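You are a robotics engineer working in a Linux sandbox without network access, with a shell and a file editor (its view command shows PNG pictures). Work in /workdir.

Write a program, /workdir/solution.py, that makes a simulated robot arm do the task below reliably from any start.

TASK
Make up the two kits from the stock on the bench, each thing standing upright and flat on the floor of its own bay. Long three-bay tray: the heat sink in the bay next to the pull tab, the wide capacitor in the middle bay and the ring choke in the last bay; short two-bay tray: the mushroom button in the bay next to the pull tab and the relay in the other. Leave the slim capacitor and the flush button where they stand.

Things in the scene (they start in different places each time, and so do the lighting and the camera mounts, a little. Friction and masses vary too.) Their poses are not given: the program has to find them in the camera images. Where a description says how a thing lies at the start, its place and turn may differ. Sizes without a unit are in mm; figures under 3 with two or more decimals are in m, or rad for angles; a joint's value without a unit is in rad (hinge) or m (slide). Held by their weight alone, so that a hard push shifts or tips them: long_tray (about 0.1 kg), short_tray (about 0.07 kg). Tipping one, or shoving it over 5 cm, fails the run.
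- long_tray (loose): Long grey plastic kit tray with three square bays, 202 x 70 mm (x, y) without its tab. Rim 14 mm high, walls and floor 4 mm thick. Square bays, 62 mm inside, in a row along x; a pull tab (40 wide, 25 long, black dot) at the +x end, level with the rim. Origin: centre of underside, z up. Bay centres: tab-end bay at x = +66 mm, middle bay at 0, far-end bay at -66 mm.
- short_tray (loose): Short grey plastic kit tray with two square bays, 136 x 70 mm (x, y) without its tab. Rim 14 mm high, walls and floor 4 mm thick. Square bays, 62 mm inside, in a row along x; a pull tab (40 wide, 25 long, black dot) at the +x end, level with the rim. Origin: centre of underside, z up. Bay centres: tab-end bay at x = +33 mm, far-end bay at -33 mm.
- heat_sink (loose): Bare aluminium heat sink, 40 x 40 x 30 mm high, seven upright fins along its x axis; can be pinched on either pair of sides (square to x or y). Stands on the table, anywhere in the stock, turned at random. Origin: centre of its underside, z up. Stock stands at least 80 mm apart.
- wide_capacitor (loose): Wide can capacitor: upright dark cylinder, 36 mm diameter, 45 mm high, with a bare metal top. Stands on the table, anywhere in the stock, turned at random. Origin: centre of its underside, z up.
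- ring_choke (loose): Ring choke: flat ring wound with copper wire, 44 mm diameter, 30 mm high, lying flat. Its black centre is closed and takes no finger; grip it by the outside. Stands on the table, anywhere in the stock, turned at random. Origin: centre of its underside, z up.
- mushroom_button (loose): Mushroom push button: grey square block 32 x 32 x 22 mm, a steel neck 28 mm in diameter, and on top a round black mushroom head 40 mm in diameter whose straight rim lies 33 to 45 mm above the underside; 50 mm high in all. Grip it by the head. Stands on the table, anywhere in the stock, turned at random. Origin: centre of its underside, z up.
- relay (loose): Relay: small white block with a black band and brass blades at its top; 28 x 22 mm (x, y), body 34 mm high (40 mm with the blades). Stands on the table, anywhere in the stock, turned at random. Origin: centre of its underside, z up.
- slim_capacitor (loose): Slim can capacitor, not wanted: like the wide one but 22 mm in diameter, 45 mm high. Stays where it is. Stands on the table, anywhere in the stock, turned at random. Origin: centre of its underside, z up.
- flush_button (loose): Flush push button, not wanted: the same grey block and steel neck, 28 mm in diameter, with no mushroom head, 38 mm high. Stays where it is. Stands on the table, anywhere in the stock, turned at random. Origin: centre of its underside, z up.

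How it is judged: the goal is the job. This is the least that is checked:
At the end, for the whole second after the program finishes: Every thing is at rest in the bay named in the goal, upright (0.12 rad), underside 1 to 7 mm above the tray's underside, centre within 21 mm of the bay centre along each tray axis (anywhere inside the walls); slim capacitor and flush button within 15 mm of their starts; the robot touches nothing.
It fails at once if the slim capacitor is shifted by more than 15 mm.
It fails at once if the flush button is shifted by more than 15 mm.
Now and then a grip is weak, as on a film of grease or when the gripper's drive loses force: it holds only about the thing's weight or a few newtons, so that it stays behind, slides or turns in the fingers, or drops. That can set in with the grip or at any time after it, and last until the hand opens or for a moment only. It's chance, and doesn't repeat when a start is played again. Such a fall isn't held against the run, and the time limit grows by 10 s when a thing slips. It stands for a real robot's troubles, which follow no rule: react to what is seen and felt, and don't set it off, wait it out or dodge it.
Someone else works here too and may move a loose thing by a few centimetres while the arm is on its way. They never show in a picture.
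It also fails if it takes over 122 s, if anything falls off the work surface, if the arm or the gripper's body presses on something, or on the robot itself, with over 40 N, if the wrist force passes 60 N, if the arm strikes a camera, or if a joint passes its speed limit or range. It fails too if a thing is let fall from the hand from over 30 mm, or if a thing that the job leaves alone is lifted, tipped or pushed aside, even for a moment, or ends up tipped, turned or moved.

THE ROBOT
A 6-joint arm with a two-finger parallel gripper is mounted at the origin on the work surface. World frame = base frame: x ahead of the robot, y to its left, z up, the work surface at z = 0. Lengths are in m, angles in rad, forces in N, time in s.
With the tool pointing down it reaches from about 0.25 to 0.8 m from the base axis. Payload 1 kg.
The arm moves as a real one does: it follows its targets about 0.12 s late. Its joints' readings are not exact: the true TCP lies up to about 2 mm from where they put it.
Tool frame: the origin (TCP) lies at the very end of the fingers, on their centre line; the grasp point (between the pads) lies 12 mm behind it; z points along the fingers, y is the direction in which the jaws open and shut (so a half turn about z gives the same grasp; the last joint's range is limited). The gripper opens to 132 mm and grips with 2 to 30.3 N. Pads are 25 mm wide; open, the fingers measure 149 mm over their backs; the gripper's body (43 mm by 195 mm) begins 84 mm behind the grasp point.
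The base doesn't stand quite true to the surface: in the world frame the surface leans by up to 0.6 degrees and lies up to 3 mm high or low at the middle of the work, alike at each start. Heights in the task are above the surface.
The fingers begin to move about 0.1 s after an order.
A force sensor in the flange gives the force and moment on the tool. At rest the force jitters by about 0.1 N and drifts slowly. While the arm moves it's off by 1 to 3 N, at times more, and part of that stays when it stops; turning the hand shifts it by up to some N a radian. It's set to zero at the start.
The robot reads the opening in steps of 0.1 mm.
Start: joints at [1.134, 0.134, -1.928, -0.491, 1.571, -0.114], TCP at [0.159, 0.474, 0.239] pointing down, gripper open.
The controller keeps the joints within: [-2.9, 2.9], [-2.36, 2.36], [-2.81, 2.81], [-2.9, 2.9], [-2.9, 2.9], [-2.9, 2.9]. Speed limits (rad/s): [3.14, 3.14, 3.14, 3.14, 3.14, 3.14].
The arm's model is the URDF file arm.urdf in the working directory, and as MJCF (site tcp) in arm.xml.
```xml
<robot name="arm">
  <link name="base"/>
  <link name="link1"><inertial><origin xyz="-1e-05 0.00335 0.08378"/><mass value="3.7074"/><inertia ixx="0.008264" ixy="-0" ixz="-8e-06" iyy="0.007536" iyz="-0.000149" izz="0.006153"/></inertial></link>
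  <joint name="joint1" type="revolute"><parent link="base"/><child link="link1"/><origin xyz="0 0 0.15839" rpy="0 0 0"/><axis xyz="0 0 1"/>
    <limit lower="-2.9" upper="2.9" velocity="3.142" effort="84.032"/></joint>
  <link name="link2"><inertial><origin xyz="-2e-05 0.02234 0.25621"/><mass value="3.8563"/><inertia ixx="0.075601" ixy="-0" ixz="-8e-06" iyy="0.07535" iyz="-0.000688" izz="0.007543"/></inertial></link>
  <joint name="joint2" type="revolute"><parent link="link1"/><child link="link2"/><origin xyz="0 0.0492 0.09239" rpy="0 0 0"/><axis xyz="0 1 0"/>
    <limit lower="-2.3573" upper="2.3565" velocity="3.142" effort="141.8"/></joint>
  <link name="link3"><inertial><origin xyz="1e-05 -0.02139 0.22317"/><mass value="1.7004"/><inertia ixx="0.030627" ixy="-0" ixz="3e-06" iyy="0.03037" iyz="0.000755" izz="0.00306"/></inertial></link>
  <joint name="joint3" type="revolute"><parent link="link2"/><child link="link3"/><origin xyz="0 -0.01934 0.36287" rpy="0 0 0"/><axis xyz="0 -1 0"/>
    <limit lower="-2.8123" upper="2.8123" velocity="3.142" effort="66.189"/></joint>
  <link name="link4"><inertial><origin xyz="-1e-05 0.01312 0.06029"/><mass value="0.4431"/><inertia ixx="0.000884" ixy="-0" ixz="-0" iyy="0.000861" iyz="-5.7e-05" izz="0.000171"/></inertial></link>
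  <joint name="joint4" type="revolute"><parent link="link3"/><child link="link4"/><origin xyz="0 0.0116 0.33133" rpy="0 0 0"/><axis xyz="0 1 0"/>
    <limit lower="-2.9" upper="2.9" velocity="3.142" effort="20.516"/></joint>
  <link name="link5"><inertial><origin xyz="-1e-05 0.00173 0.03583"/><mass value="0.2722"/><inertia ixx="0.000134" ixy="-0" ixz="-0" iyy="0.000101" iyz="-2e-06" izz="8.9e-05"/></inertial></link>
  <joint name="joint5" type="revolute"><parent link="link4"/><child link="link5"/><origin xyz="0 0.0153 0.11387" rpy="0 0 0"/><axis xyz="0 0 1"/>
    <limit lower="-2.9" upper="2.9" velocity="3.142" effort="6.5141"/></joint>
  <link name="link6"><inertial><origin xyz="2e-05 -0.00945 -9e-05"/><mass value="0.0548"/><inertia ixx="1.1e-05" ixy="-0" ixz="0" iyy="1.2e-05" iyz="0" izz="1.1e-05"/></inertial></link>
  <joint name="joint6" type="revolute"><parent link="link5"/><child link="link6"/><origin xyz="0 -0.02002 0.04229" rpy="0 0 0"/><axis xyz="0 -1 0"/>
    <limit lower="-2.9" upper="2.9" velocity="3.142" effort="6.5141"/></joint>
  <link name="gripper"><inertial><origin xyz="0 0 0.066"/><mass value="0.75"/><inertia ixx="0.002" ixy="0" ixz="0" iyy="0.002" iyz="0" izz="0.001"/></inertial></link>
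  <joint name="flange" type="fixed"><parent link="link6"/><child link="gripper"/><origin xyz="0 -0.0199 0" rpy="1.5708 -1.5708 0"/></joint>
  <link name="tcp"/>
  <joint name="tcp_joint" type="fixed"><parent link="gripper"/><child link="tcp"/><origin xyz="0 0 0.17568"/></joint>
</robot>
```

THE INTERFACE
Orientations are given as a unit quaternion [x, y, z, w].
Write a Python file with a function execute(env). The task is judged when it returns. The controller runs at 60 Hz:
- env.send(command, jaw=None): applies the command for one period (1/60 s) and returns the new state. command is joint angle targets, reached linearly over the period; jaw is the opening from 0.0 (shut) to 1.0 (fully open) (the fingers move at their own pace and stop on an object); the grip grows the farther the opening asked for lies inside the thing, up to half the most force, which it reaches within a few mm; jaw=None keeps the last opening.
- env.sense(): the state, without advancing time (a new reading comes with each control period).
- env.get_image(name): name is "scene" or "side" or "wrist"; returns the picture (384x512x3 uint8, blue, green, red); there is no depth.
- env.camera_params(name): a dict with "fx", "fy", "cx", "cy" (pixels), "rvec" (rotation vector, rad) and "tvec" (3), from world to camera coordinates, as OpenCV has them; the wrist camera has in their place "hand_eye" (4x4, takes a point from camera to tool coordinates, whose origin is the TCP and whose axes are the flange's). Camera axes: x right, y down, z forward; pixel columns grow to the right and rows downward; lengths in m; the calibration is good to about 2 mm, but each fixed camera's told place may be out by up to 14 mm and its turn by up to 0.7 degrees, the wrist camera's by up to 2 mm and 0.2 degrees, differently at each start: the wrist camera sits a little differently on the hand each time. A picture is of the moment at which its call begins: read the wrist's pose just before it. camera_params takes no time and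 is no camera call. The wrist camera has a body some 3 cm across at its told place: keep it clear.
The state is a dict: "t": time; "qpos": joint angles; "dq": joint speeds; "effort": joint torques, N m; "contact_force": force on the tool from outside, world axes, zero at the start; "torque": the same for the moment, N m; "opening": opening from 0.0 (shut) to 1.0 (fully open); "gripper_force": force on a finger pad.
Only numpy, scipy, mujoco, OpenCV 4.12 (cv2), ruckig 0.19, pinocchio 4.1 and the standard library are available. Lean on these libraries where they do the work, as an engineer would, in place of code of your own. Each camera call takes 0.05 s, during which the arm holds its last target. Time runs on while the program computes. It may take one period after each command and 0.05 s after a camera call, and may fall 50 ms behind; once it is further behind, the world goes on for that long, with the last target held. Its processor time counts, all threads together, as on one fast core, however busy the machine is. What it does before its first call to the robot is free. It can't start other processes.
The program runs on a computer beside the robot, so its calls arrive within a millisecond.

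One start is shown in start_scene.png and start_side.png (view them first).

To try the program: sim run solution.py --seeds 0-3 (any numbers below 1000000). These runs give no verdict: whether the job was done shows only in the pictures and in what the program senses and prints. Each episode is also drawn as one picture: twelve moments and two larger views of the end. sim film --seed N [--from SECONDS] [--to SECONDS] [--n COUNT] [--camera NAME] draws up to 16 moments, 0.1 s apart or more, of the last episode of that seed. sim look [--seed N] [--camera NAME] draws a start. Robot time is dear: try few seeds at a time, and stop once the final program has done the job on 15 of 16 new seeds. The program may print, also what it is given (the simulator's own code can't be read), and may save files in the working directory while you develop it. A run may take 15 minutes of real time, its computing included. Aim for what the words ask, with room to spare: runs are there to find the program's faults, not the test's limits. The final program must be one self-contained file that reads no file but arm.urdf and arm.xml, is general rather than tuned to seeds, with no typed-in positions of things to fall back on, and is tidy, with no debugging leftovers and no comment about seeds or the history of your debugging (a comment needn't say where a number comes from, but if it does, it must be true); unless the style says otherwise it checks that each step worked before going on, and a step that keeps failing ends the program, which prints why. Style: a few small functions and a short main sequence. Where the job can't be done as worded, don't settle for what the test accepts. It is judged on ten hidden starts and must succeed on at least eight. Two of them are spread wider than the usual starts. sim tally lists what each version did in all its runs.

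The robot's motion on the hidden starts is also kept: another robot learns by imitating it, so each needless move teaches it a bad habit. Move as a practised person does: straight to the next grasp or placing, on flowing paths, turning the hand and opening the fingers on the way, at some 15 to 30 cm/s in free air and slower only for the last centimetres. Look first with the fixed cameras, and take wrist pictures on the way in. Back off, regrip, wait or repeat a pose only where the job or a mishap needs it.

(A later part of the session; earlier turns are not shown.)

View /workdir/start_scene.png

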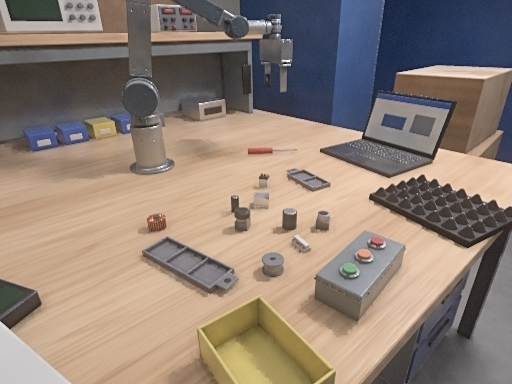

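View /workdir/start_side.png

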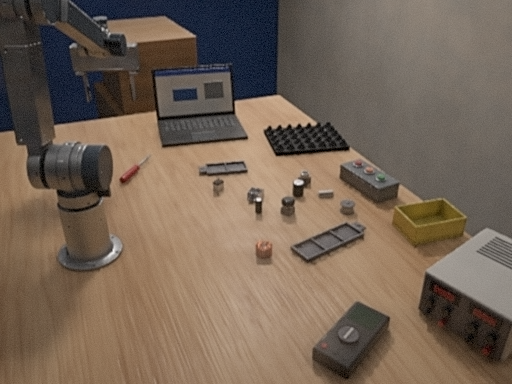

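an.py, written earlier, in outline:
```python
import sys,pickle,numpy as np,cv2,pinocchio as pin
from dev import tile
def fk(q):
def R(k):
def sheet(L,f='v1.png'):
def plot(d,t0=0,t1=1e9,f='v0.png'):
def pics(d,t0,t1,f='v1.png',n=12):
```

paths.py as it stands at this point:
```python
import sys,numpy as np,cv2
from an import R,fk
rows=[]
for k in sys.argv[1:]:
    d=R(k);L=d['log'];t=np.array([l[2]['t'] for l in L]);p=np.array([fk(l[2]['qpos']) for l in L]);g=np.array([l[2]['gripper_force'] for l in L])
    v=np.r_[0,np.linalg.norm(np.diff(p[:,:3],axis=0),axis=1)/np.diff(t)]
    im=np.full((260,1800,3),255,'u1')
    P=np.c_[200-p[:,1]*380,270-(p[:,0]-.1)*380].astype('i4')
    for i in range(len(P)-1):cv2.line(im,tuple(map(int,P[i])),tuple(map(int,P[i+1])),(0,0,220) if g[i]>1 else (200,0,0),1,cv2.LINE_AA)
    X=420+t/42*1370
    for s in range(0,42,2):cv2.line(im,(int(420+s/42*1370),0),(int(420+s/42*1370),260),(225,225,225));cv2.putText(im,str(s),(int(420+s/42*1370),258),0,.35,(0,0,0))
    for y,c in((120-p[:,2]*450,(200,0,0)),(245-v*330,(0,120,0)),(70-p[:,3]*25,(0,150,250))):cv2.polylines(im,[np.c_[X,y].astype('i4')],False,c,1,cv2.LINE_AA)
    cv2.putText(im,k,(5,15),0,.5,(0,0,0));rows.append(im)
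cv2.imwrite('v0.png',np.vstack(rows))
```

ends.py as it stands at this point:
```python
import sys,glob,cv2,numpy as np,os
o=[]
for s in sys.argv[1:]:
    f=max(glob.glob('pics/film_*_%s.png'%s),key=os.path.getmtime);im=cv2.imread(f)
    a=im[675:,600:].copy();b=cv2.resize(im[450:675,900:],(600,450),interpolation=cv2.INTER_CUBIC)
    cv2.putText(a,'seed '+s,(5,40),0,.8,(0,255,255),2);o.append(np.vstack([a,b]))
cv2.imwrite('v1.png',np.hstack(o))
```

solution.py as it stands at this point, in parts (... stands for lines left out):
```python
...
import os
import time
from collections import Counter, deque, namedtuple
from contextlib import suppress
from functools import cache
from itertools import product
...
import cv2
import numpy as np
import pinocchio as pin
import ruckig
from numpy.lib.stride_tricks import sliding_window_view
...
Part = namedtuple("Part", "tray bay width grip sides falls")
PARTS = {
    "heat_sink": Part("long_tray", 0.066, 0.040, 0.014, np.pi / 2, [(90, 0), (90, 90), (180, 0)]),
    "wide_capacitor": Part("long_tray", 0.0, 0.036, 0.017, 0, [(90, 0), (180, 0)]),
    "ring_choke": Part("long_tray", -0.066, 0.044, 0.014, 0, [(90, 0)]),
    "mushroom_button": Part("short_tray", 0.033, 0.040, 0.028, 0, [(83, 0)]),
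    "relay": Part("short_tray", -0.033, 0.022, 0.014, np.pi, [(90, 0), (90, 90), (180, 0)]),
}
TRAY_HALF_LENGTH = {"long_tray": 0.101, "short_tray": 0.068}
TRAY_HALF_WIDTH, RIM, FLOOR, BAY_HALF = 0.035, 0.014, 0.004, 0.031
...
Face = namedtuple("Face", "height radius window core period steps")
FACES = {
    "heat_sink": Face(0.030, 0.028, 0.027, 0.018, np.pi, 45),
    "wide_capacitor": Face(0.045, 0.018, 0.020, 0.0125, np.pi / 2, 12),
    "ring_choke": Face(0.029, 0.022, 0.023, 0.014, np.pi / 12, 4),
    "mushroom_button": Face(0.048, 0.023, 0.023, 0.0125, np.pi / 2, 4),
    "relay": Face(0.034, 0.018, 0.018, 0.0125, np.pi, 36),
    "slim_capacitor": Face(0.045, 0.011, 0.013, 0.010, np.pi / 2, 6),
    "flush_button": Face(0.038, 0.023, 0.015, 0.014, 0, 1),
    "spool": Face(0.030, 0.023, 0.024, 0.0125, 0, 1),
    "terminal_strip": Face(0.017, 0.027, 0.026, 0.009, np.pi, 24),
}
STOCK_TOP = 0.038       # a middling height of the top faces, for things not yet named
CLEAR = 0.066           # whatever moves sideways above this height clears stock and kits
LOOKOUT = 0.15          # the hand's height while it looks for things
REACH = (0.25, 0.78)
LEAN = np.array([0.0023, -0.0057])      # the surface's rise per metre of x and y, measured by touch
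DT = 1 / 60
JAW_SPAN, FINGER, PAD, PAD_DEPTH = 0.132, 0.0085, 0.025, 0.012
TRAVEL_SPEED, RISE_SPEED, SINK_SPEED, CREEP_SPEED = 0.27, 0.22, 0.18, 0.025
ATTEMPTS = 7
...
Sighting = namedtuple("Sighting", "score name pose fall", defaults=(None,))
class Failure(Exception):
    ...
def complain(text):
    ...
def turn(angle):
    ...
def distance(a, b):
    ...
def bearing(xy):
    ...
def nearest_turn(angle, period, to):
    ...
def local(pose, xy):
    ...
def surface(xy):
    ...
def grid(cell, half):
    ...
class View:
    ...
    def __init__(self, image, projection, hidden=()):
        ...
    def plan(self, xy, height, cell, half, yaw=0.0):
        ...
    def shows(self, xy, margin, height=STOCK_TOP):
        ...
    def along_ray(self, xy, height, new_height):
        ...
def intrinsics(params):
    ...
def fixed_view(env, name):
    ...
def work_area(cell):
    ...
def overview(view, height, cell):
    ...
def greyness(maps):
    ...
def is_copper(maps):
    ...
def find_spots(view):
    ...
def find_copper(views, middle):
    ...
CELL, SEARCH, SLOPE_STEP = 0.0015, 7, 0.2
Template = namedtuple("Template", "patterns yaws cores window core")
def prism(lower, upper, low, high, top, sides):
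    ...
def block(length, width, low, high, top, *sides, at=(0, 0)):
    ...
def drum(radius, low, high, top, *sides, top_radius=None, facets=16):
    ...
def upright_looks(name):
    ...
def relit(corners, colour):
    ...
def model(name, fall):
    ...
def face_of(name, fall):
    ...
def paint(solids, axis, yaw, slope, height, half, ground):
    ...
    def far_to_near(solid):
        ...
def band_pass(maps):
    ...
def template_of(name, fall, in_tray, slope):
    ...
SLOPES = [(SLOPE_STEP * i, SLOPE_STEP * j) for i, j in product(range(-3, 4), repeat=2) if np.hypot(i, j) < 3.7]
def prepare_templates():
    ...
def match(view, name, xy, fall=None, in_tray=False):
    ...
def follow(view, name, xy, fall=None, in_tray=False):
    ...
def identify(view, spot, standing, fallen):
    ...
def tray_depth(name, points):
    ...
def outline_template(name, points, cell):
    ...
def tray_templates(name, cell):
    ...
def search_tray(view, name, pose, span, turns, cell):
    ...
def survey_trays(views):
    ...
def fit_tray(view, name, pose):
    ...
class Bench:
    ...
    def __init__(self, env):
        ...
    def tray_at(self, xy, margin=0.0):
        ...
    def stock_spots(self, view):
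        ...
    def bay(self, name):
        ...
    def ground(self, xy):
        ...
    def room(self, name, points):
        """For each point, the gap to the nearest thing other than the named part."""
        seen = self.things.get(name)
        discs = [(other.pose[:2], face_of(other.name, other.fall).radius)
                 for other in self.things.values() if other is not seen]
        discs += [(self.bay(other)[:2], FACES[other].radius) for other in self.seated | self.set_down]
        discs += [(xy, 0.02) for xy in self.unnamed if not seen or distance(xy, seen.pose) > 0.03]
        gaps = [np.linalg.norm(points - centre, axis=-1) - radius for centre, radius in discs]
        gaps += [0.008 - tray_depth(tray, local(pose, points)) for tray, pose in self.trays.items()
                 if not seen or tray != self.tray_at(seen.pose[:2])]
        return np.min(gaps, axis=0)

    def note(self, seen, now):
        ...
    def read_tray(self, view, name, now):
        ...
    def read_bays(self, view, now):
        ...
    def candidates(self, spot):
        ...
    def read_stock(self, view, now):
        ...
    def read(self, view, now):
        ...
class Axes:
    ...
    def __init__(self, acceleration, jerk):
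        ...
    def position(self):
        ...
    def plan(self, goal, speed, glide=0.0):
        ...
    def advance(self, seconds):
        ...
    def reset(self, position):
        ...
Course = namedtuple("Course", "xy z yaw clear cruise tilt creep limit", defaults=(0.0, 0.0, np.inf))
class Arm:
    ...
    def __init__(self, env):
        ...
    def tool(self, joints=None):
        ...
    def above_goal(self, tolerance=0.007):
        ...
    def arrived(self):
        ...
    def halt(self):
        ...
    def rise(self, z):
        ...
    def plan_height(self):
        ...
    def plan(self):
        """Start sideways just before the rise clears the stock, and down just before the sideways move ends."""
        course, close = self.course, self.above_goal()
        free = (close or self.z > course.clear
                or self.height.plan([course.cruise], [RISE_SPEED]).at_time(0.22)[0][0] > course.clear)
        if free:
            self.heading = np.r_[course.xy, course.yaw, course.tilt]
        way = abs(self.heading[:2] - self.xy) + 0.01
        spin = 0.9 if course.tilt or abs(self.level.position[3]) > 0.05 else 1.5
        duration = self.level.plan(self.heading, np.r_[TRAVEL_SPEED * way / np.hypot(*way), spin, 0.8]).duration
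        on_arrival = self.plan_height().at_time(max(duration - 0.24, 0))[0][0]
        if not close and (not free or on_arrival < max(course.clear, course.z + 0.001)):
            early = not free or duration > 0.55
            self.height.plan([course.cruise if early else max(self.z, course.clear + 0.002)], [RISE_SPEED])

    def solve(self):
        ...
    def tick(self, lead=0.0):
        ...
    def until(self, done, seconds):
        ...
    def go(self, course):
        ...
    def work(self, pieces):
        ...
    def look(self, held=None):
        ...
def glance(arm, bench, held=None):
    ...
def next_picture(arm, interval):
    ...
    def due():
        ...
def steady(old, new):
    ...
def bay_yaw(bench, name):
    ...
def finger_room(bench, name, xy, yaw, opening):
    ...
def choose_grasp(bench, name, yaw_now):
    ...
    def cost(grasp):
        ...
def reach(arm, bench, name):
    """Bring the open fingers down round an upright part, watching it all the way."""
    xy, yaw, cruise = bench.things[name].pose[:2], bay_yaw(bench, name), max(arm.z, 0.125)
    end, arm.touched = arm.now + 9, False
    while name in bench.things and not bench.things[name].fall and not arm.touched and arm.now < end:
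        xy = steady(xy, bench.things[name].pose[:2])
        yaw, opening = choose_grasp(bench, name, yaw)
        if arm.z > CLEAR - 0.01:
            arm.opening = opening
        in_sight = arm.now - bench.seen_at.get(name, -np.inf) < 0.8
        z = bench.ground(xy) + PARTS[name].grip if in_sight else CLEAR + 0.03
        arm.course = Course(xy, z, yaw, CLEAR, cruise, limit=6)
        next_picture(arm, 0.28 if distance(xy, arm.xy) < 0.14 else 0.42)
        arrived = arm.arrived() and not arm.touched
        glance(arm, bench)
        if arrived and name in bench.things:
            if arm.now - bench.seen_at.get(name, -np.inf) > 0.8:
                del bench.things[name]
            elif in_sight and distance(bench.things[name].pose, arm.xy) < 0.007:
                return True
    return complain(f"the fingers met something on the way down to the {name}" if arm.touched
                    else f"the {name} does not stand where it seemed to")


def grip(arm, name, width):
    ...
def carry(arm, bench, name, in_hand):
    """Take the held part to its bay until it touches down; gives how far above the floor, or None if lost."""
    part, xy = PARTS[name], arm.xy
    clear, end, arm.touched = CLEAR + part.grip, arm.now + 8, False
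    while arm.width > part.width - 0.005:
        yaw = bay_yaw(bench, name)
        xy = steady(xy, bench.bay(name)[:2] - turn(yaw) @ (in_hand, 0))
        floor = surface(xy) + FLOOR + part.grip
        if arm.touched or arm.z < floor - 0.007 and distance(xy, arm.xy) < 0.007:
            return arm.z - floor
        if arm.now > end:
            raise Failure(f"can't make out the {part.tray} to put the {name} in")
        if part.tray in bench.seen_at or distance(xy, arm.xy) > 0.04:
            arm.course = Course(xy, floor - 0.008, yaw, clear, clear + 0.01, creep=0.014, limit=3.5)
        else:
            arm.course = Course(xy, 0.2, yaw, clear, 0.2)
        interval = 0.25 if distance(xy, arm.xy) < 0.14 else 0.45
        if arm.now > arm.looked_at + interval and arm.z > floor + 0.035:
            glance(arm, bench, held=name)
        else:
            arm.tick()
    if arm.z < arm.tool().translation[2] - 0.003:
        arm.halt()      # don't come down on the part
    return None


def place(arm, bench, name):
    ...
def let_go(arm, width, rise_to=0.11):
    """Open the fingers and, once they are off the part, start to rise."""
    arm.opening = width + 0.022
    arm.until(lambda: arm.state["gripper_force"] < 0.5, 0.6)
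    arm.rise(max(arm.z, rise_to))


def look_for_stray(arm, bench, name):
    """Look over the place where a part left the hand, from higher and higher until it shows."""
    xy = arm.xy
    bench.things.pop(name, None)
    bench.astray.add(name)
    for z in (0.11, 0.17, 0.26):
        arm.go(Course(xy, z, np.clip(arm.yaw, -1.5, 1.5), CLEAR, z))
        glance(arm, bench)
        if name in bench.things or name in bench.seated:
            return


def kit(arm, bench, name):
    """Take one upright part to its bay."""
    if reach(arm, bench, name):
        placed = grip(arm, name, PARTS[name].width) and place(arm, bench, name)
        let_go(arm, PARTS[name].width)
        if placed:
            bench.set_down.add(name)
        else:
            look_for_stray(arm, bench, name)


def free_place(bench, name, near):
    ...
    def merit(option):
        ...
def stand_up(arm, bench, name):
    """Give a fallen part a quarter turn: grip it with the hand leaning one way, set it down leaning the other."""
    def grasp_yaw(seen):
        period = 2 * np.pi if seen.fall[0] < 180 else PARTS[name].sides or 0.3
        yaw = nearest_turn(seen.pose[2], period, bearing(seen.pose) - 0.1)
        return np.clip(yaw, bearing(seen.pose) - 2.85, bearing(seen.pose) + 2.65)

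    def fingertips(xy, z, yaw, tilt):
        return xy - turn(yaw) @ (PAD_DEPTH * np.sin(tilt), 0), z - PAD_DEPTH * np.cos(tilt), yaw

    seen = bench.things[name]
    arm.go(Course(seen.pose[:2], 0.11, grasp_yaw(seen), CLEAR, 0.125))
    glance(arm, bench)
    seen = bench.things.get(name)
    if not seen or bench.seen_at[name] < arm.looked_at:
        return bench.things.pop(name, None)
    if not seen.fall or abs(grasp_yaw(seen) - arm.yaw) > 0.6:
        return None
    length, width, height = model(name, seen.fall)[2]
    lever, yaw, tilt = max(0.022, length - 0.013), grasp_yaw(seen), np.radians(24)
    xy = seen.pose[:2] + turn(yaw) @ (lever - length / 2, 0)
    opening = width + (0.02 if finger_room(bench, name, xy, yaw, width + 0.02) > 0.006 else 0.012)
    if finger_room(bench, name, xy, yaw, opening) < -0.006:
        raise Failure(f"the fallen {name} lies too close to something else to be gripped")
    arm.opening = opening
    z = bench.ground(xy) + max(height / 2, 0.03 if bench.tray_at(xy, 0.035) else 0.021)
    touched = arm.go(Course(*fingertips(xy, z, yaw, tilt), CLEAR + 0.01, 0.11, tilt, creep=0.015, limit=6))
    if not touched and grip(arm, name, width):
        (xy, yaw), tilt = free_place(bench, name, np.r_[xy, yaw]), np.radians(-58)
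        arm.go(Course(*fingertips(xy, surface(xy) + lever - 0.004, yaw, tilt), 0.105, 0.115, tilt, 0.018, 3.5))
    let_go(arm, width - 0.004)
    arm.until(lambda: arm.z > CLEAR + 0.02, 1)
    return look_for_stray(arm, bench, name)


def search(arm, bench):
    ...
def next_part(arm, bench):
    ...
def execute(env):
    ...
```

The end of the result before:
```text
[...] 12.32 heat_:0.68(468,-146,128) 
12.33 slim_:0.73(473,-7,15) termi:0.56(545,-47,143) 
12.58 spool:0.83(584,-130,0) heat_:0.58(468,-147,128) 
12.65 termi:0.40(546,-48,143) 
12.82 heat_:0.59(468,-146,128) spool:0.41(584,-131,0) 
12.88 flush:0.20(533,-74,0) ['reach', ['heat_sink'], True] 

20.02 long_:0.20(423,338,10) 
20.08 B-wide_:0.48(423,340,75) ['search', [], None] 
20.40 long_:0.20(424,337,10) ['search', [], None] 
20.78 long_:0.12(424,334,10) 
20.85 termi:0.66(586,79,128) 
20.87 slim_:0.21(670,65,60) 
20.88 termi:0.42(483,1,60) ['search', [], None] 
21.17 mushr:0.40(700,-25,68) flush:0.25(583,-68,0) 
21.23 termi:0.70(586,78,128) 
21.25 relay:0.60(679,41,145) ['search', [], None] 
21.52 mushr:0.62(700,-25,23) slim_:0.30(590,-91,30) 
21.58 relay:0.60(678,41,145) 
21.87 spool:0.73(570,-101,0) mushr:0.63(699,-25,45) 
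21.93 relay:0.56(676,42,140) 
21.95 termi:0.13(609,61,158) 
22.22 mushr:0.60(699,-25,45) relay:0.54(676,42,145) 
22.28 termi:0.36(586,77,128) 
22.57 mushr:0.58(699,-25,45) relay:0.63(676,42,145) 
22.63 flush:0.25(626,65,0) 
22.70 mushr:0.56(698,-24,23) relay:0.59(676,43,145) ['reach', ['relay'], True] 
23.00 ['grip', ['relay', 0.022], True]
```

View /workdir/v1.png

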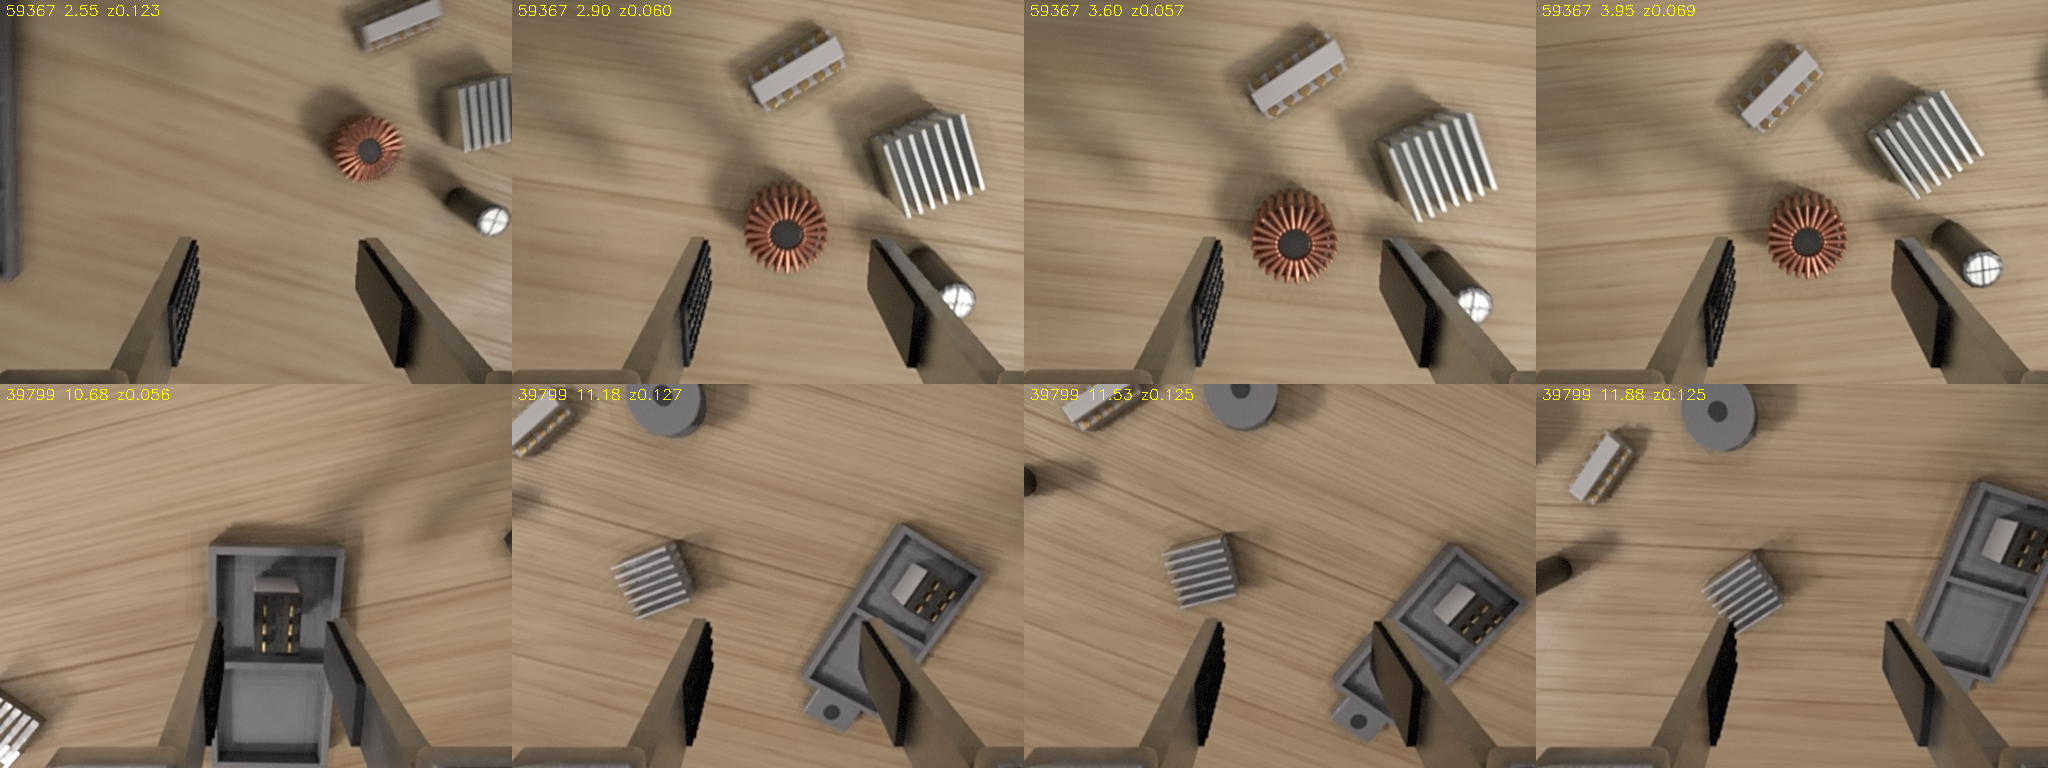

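```bash
cd /workdir && python3 an.py 39799 0 10.2 | grep -n -i "heat\|surv" | cut -c1-200; python3 - <<'E'
from an import *
d=R(39799)
for l in d['log']:
    t=l[2]['t']
    if 10.2<t<12.6 and round(t*60)%6==0:print('%.2f'%t,fk(l[0]).round(3),round(l[1]*132))
E
```

```text
2:0.00 ['survey_trays', [], {'short_tray': array([ 0.47692434, -0.31851411,  2.91469985]), 'long_tray': array([0.53026315, 0.2814503 , 0.21816616])}] 
35:8.47 spool:0.83(587,-127,0) heat_:0.45(472,-146,128) 
44:9.42 heat_:0.61(465,-143,128) 
10.30 [ 0.511 -0.327  0.022 -0.228] 44
10.40 [ 0.511 -0.327  0.027 -0.228] 44
10.50 [ 0.51  -0.326  0.041 -0.226] 44
10.60 [ 0.506 -0.321  0.061 -0.204] 44
10.80 [ 0.497 -0.284  0.104 -0.044] 64
10.90 [ 0.494 -0.258  0.119  0.083] 64
11.00 [ 0.493 -0.235  0.124  0.214] 64
11.10 [ 0.491 -0.22   0.125  0.325] 64
11.30 [ 0.487 -0.207  0.125  0.431] 64
11.40 [ 0.486 -0.202  0.125  0.425] 64
11.50 [ 0.484 -0.197  0.125  0.378] 64
11.60 [ 0.482 -0.192  0.125  0.291] 64
11.70 [ 0.481 -0.187  0.125  0.166] 64
11.80 [ 0.479 -0.183  0.125  0.02 ] 64
12.00 [ 0.477 -0.173  0.125 -0.28 ] 64
12.10 [ 0.475 -0.168  0.122 -0.43 ] 64
12.20 [ 0.474 -0.163  0.112 -0.58 ] 64
12.30 [ 0.473 -0.159  0.095 -0.716] 64
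12.40 [ 0.471 -0.154  0.077 -0.818] 64
12.50 [ 0.47  -0.149  0.059 -0.881] 64
```

```bash
cd /workdir && python3 - <<'E'
s=open('solution.py').read()
def rep(a,b):
    global s
    assert s.count(a)==1,a
    s=s.replace(a,b)
rep("        discs += [(xy, 0.02) for xy in self.unnamed if not seen or distance(xy, seen.pose) > 0.03]\n",
"""        discs += [(xy, 0.02) for xy in self.unnamed     # next to a known thing, a spot is that thing half hidden
                  if all(distance(xy, other.pose) > 0.045 for other in self.things.values())]
""")
rep("""            early = not free or duration > 0.55
            self.height.plan([course.cruise if early else max(self.z, course.clear + 0.002)], [RISE_SPEED])
""","""            least = course.cruise if not free or duration > 0.55 else course.clear + 0.002
            self.height.plan([max(self.z, least)], [RISE_SPEED])
""")
rep("    xy, yaw, cruise = bench.things[name].pose[:2], bay_yaw(bench, name), max(arm.z, 0.125)\n","    xy, yaw = bench.things[name].pose[:2], bay_yaw(bench, name)\n")
rep("Course(xy, z, yaw, CLEAR, cruise, limit=6)","Course(xy, z, yaw, CLEAR, 0.125, limit=6)")
open('solution.py','w').write(s)
E
sim run dbg.py --seeds 52-55 | grep -v drawn | tee out.txt; python3 paths.py $(awk '$1=="log"{print $2}' out.txt); python3 ends.py 52 53 54 55
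```

View /workdir/v0.png

View /workdir/v1.png

```text
seed 52: ran (26.97 s, 0.76 s of it while the program computed)
  peaks (forces smoothed over 0.04 s; joint_speed as a share of its limit): {'wrist_N': 13.93, 'joint_speed': 0.66}
  printed:
    25.33 both kits are made up
    log 92778 ring:1.1 wide:1.2 mush:1.1 rela:1.4 heat:2.6
seed 53: ran (29.37 s, 0.78 s of it while the program computed)
  peaks (forces smoothed over 0.04 s; joint_speed as a share of its limit): {'wrist_N': 13.15, 'joint_speed': 0.63}
  printed:
    27.71 both kits are made up
    log 48448 ring:1.5 rela:1.8 wide:1.5 heat:2.0 mush:1.4
seed 54: ran (32.21 s, 0.82 s of it while the program computed)
  peaks (forces smoothed over 0.04 s; joint_speed as a share of its limit): {'wrist_N': 16.04, 'joint_speed': 0.54}; upsets: ['heat_sink was moved 30 mm at 5.3 s']
  printed:
    30.49 both kits are made up
    log 48543 ring:1.2 heat:0.7 mush:0.7 wide:1.5 rela:1.4
seed 55: ran (26.49 s, 0.76 s of it while the program computed)
  peaks (forces smoothed over 0.04 s; joint_speed as a share of its limit): {'wrist_N': 9.86, 'joint_speed': 0.31}; upsets: ['heat_sink was moved 21 mm at 4.5 s']
  printed:
    24.84 both kits are made up
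    log 47227 ring:2.3 heat:1.5 rela:1.8 mush:1.8 wide:2.1
4 run
```

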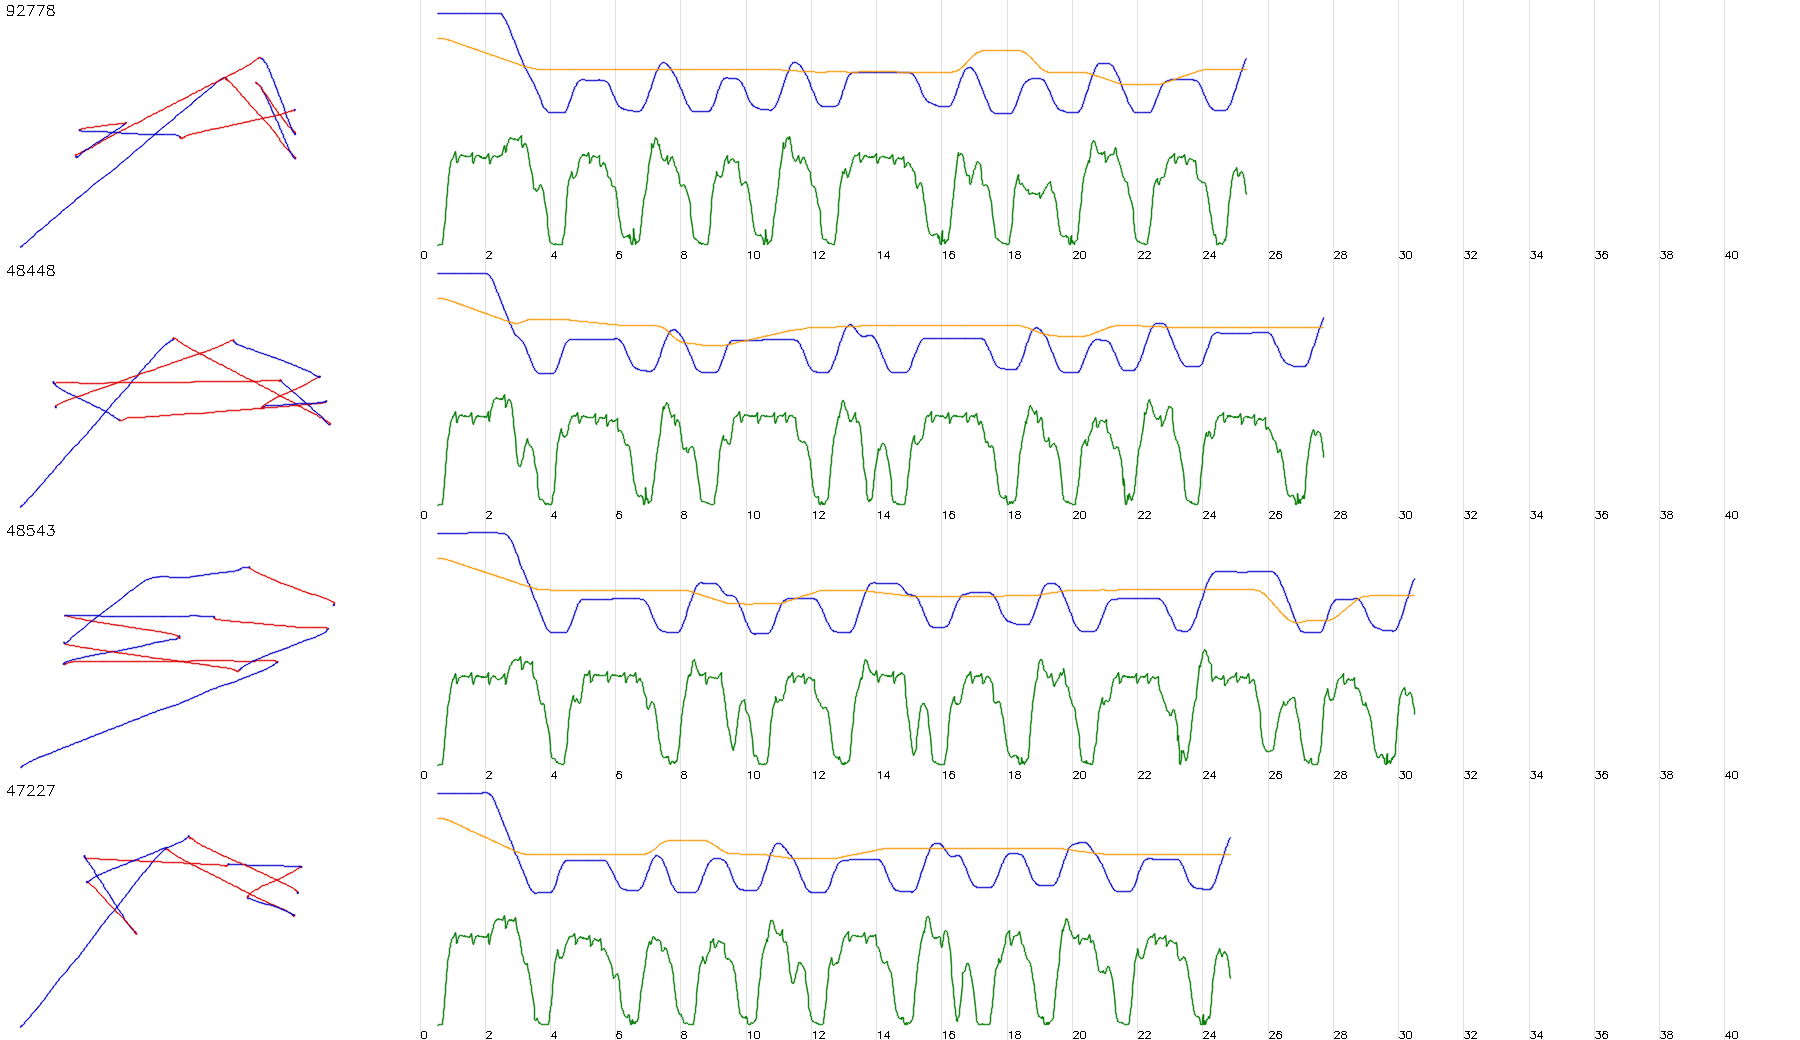

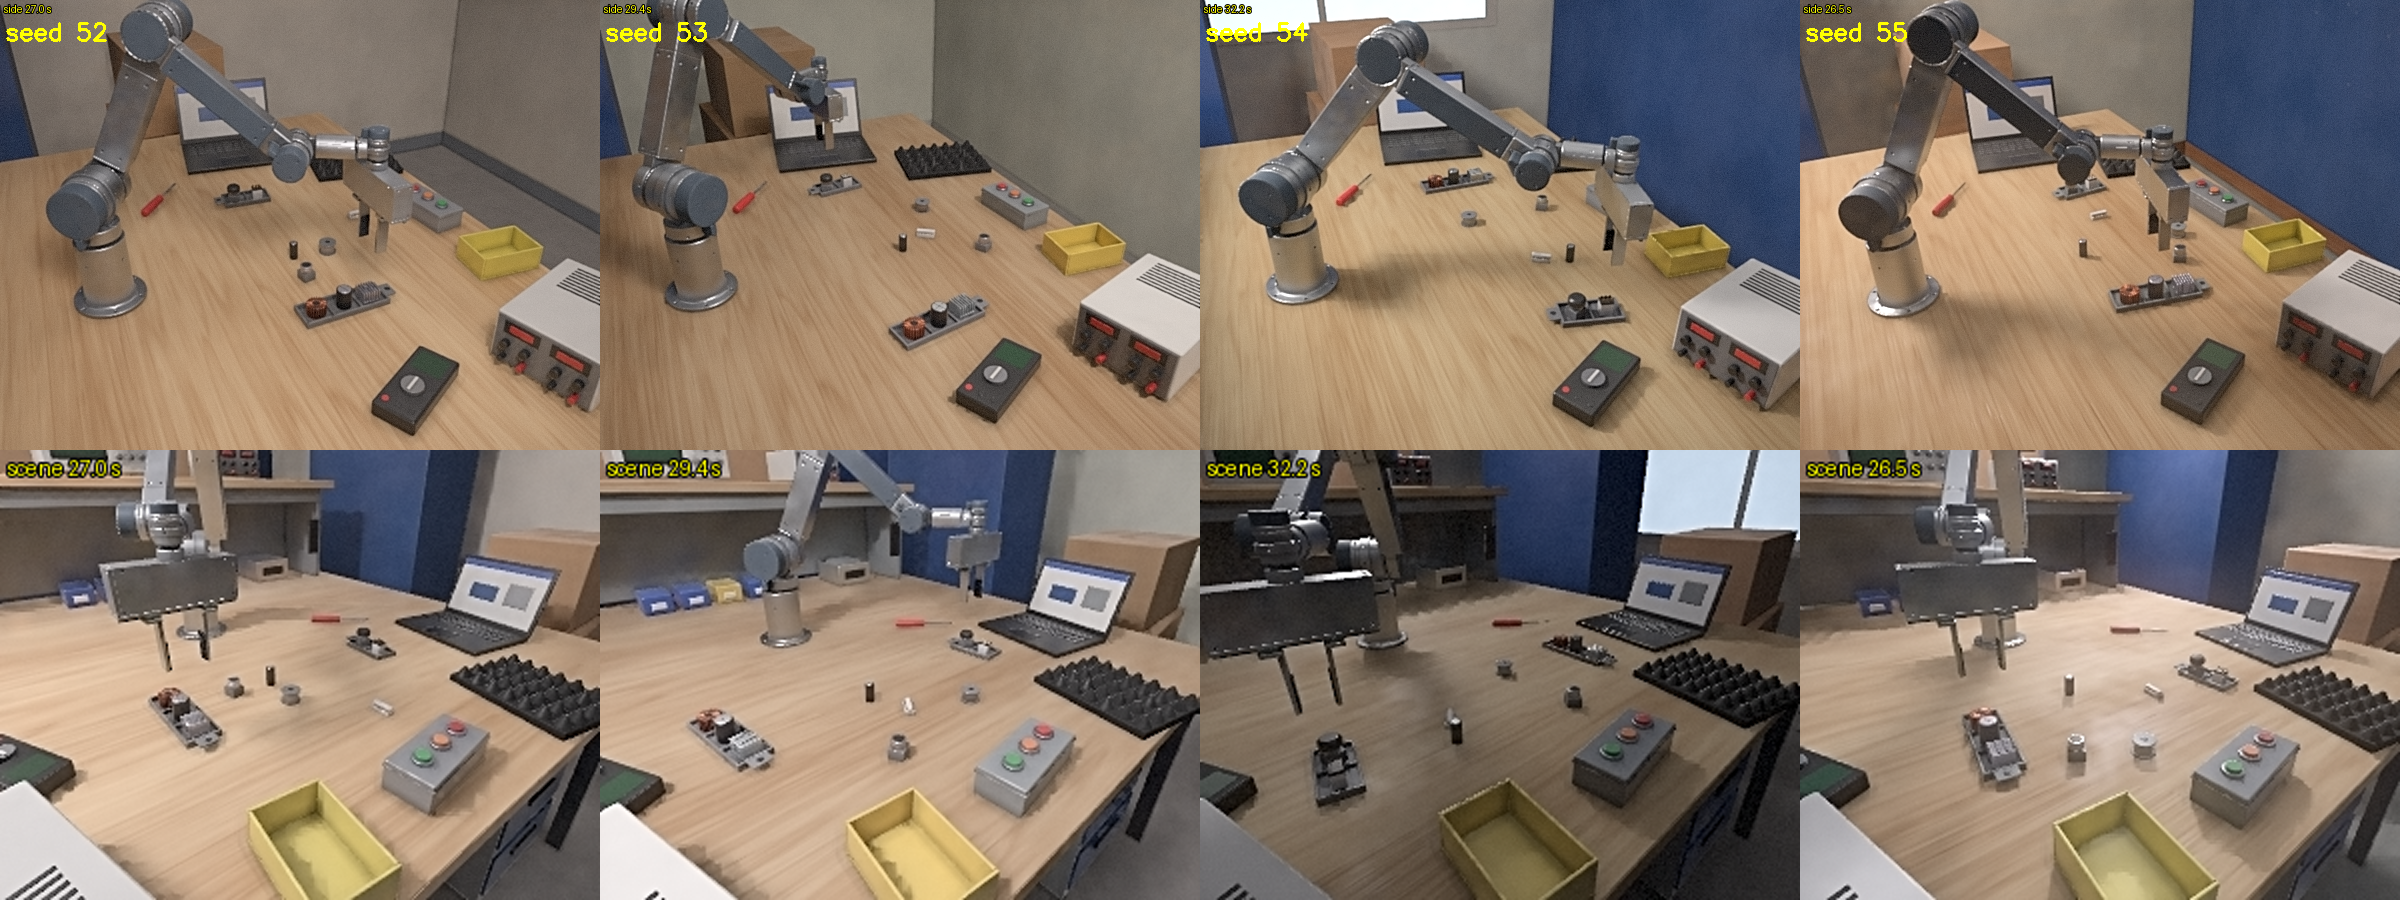

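```bash
cd /workdir && python3 - <<'E'
s=open('solution.py').read()
def rep(a,b):
    global s
    assert s.count(a)==1,a
    s=s.replace(a,b)
rep("        return bench.things.pop(name, None)\n","        bench.things.pop(name, None)\n        return\n")
rep("> 0.6:\n        return None\n","> 0.6:\n        return      # from close by it lies otherwise: start afresh\n")
rep("    return look_for_stray(arm, bench, name)\n","    look_for_stray(arm, bench, name)\n")
open('solution.py','w').write(s)
import ast,re,collections
t=ast.parse(s)
names=[n.name for n in ast.walk(t) if isinstance(n,(ast.FunctionDef,ast.ClassDef))]+[n.id for n in ast.walk(t) if isinstance(n,ast.Name) and isinstance(n.ctx,ast.Store)]
print('used once:',[n for n in set(names) if len(re.findall(r'\b'+n+r'\b',s))<2])
print(max(map(len,s.splitlines())),len(s.splitlines()),re.findall(r'(?i)seed|debug|open\(',s))
E
md5sum solution.py; sim run solution.py --seeds 1000-1003 | grep -v drawn; python3 ends.py 1000 1001 1002 1003
```

View /workdir/v1.png

```text
used once: ['execute']
119 1040 []
928f73ea42142b48b076d36063e38ca8  solution.py
seed 1000: ran (28.3 s, 0.4 s of it while the program computed)
  peaks (forces smoothed over 0.04 s; joint_speed as a share of its limit): {'wrist_N': 11.72, 'joint_speed': 0.45}; upsets: ['heat_sink was moved 30 mm at 6.1 s']
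  printed:
    both kits are made up
seed 1001: ran (29.27 s, 0.41 s of it while the program computed)
  peaks (forces smoothed over 0.04 s; joint_speed as a share of its limit): {'wrist_N': 13.1, 'joint_speed': 0.58}; upsets: ['heat_sink was moved 31 mm at 3.0 s']
  printed:
    both kits are made up
seed 1002: ran (32.14 s, 0.56 s of it while the program computed)
  peaks (forces smoothed over 0.04 s; joint_speed as a share of its limit): {'wrist_N': 10.72, 'joint_speed': 0.36}
  printed:
    the wide_capacitor does not stand where it seemed to
    the mushroom_button does not stand where it seemed to
    both kits are made up
seed 1003: ran (31.06 s, 0.41 s of it while the program computed)
  peaks (forces smoothed over 0.04 s; joint_speed as a share of its limit): {'wrist_N': 10.16, 'joint_speed': 0.46}; upsets: ['heat_sink was moved 34 mm at 3.2 s']
  printed:
    both kits are made up
4 run
```

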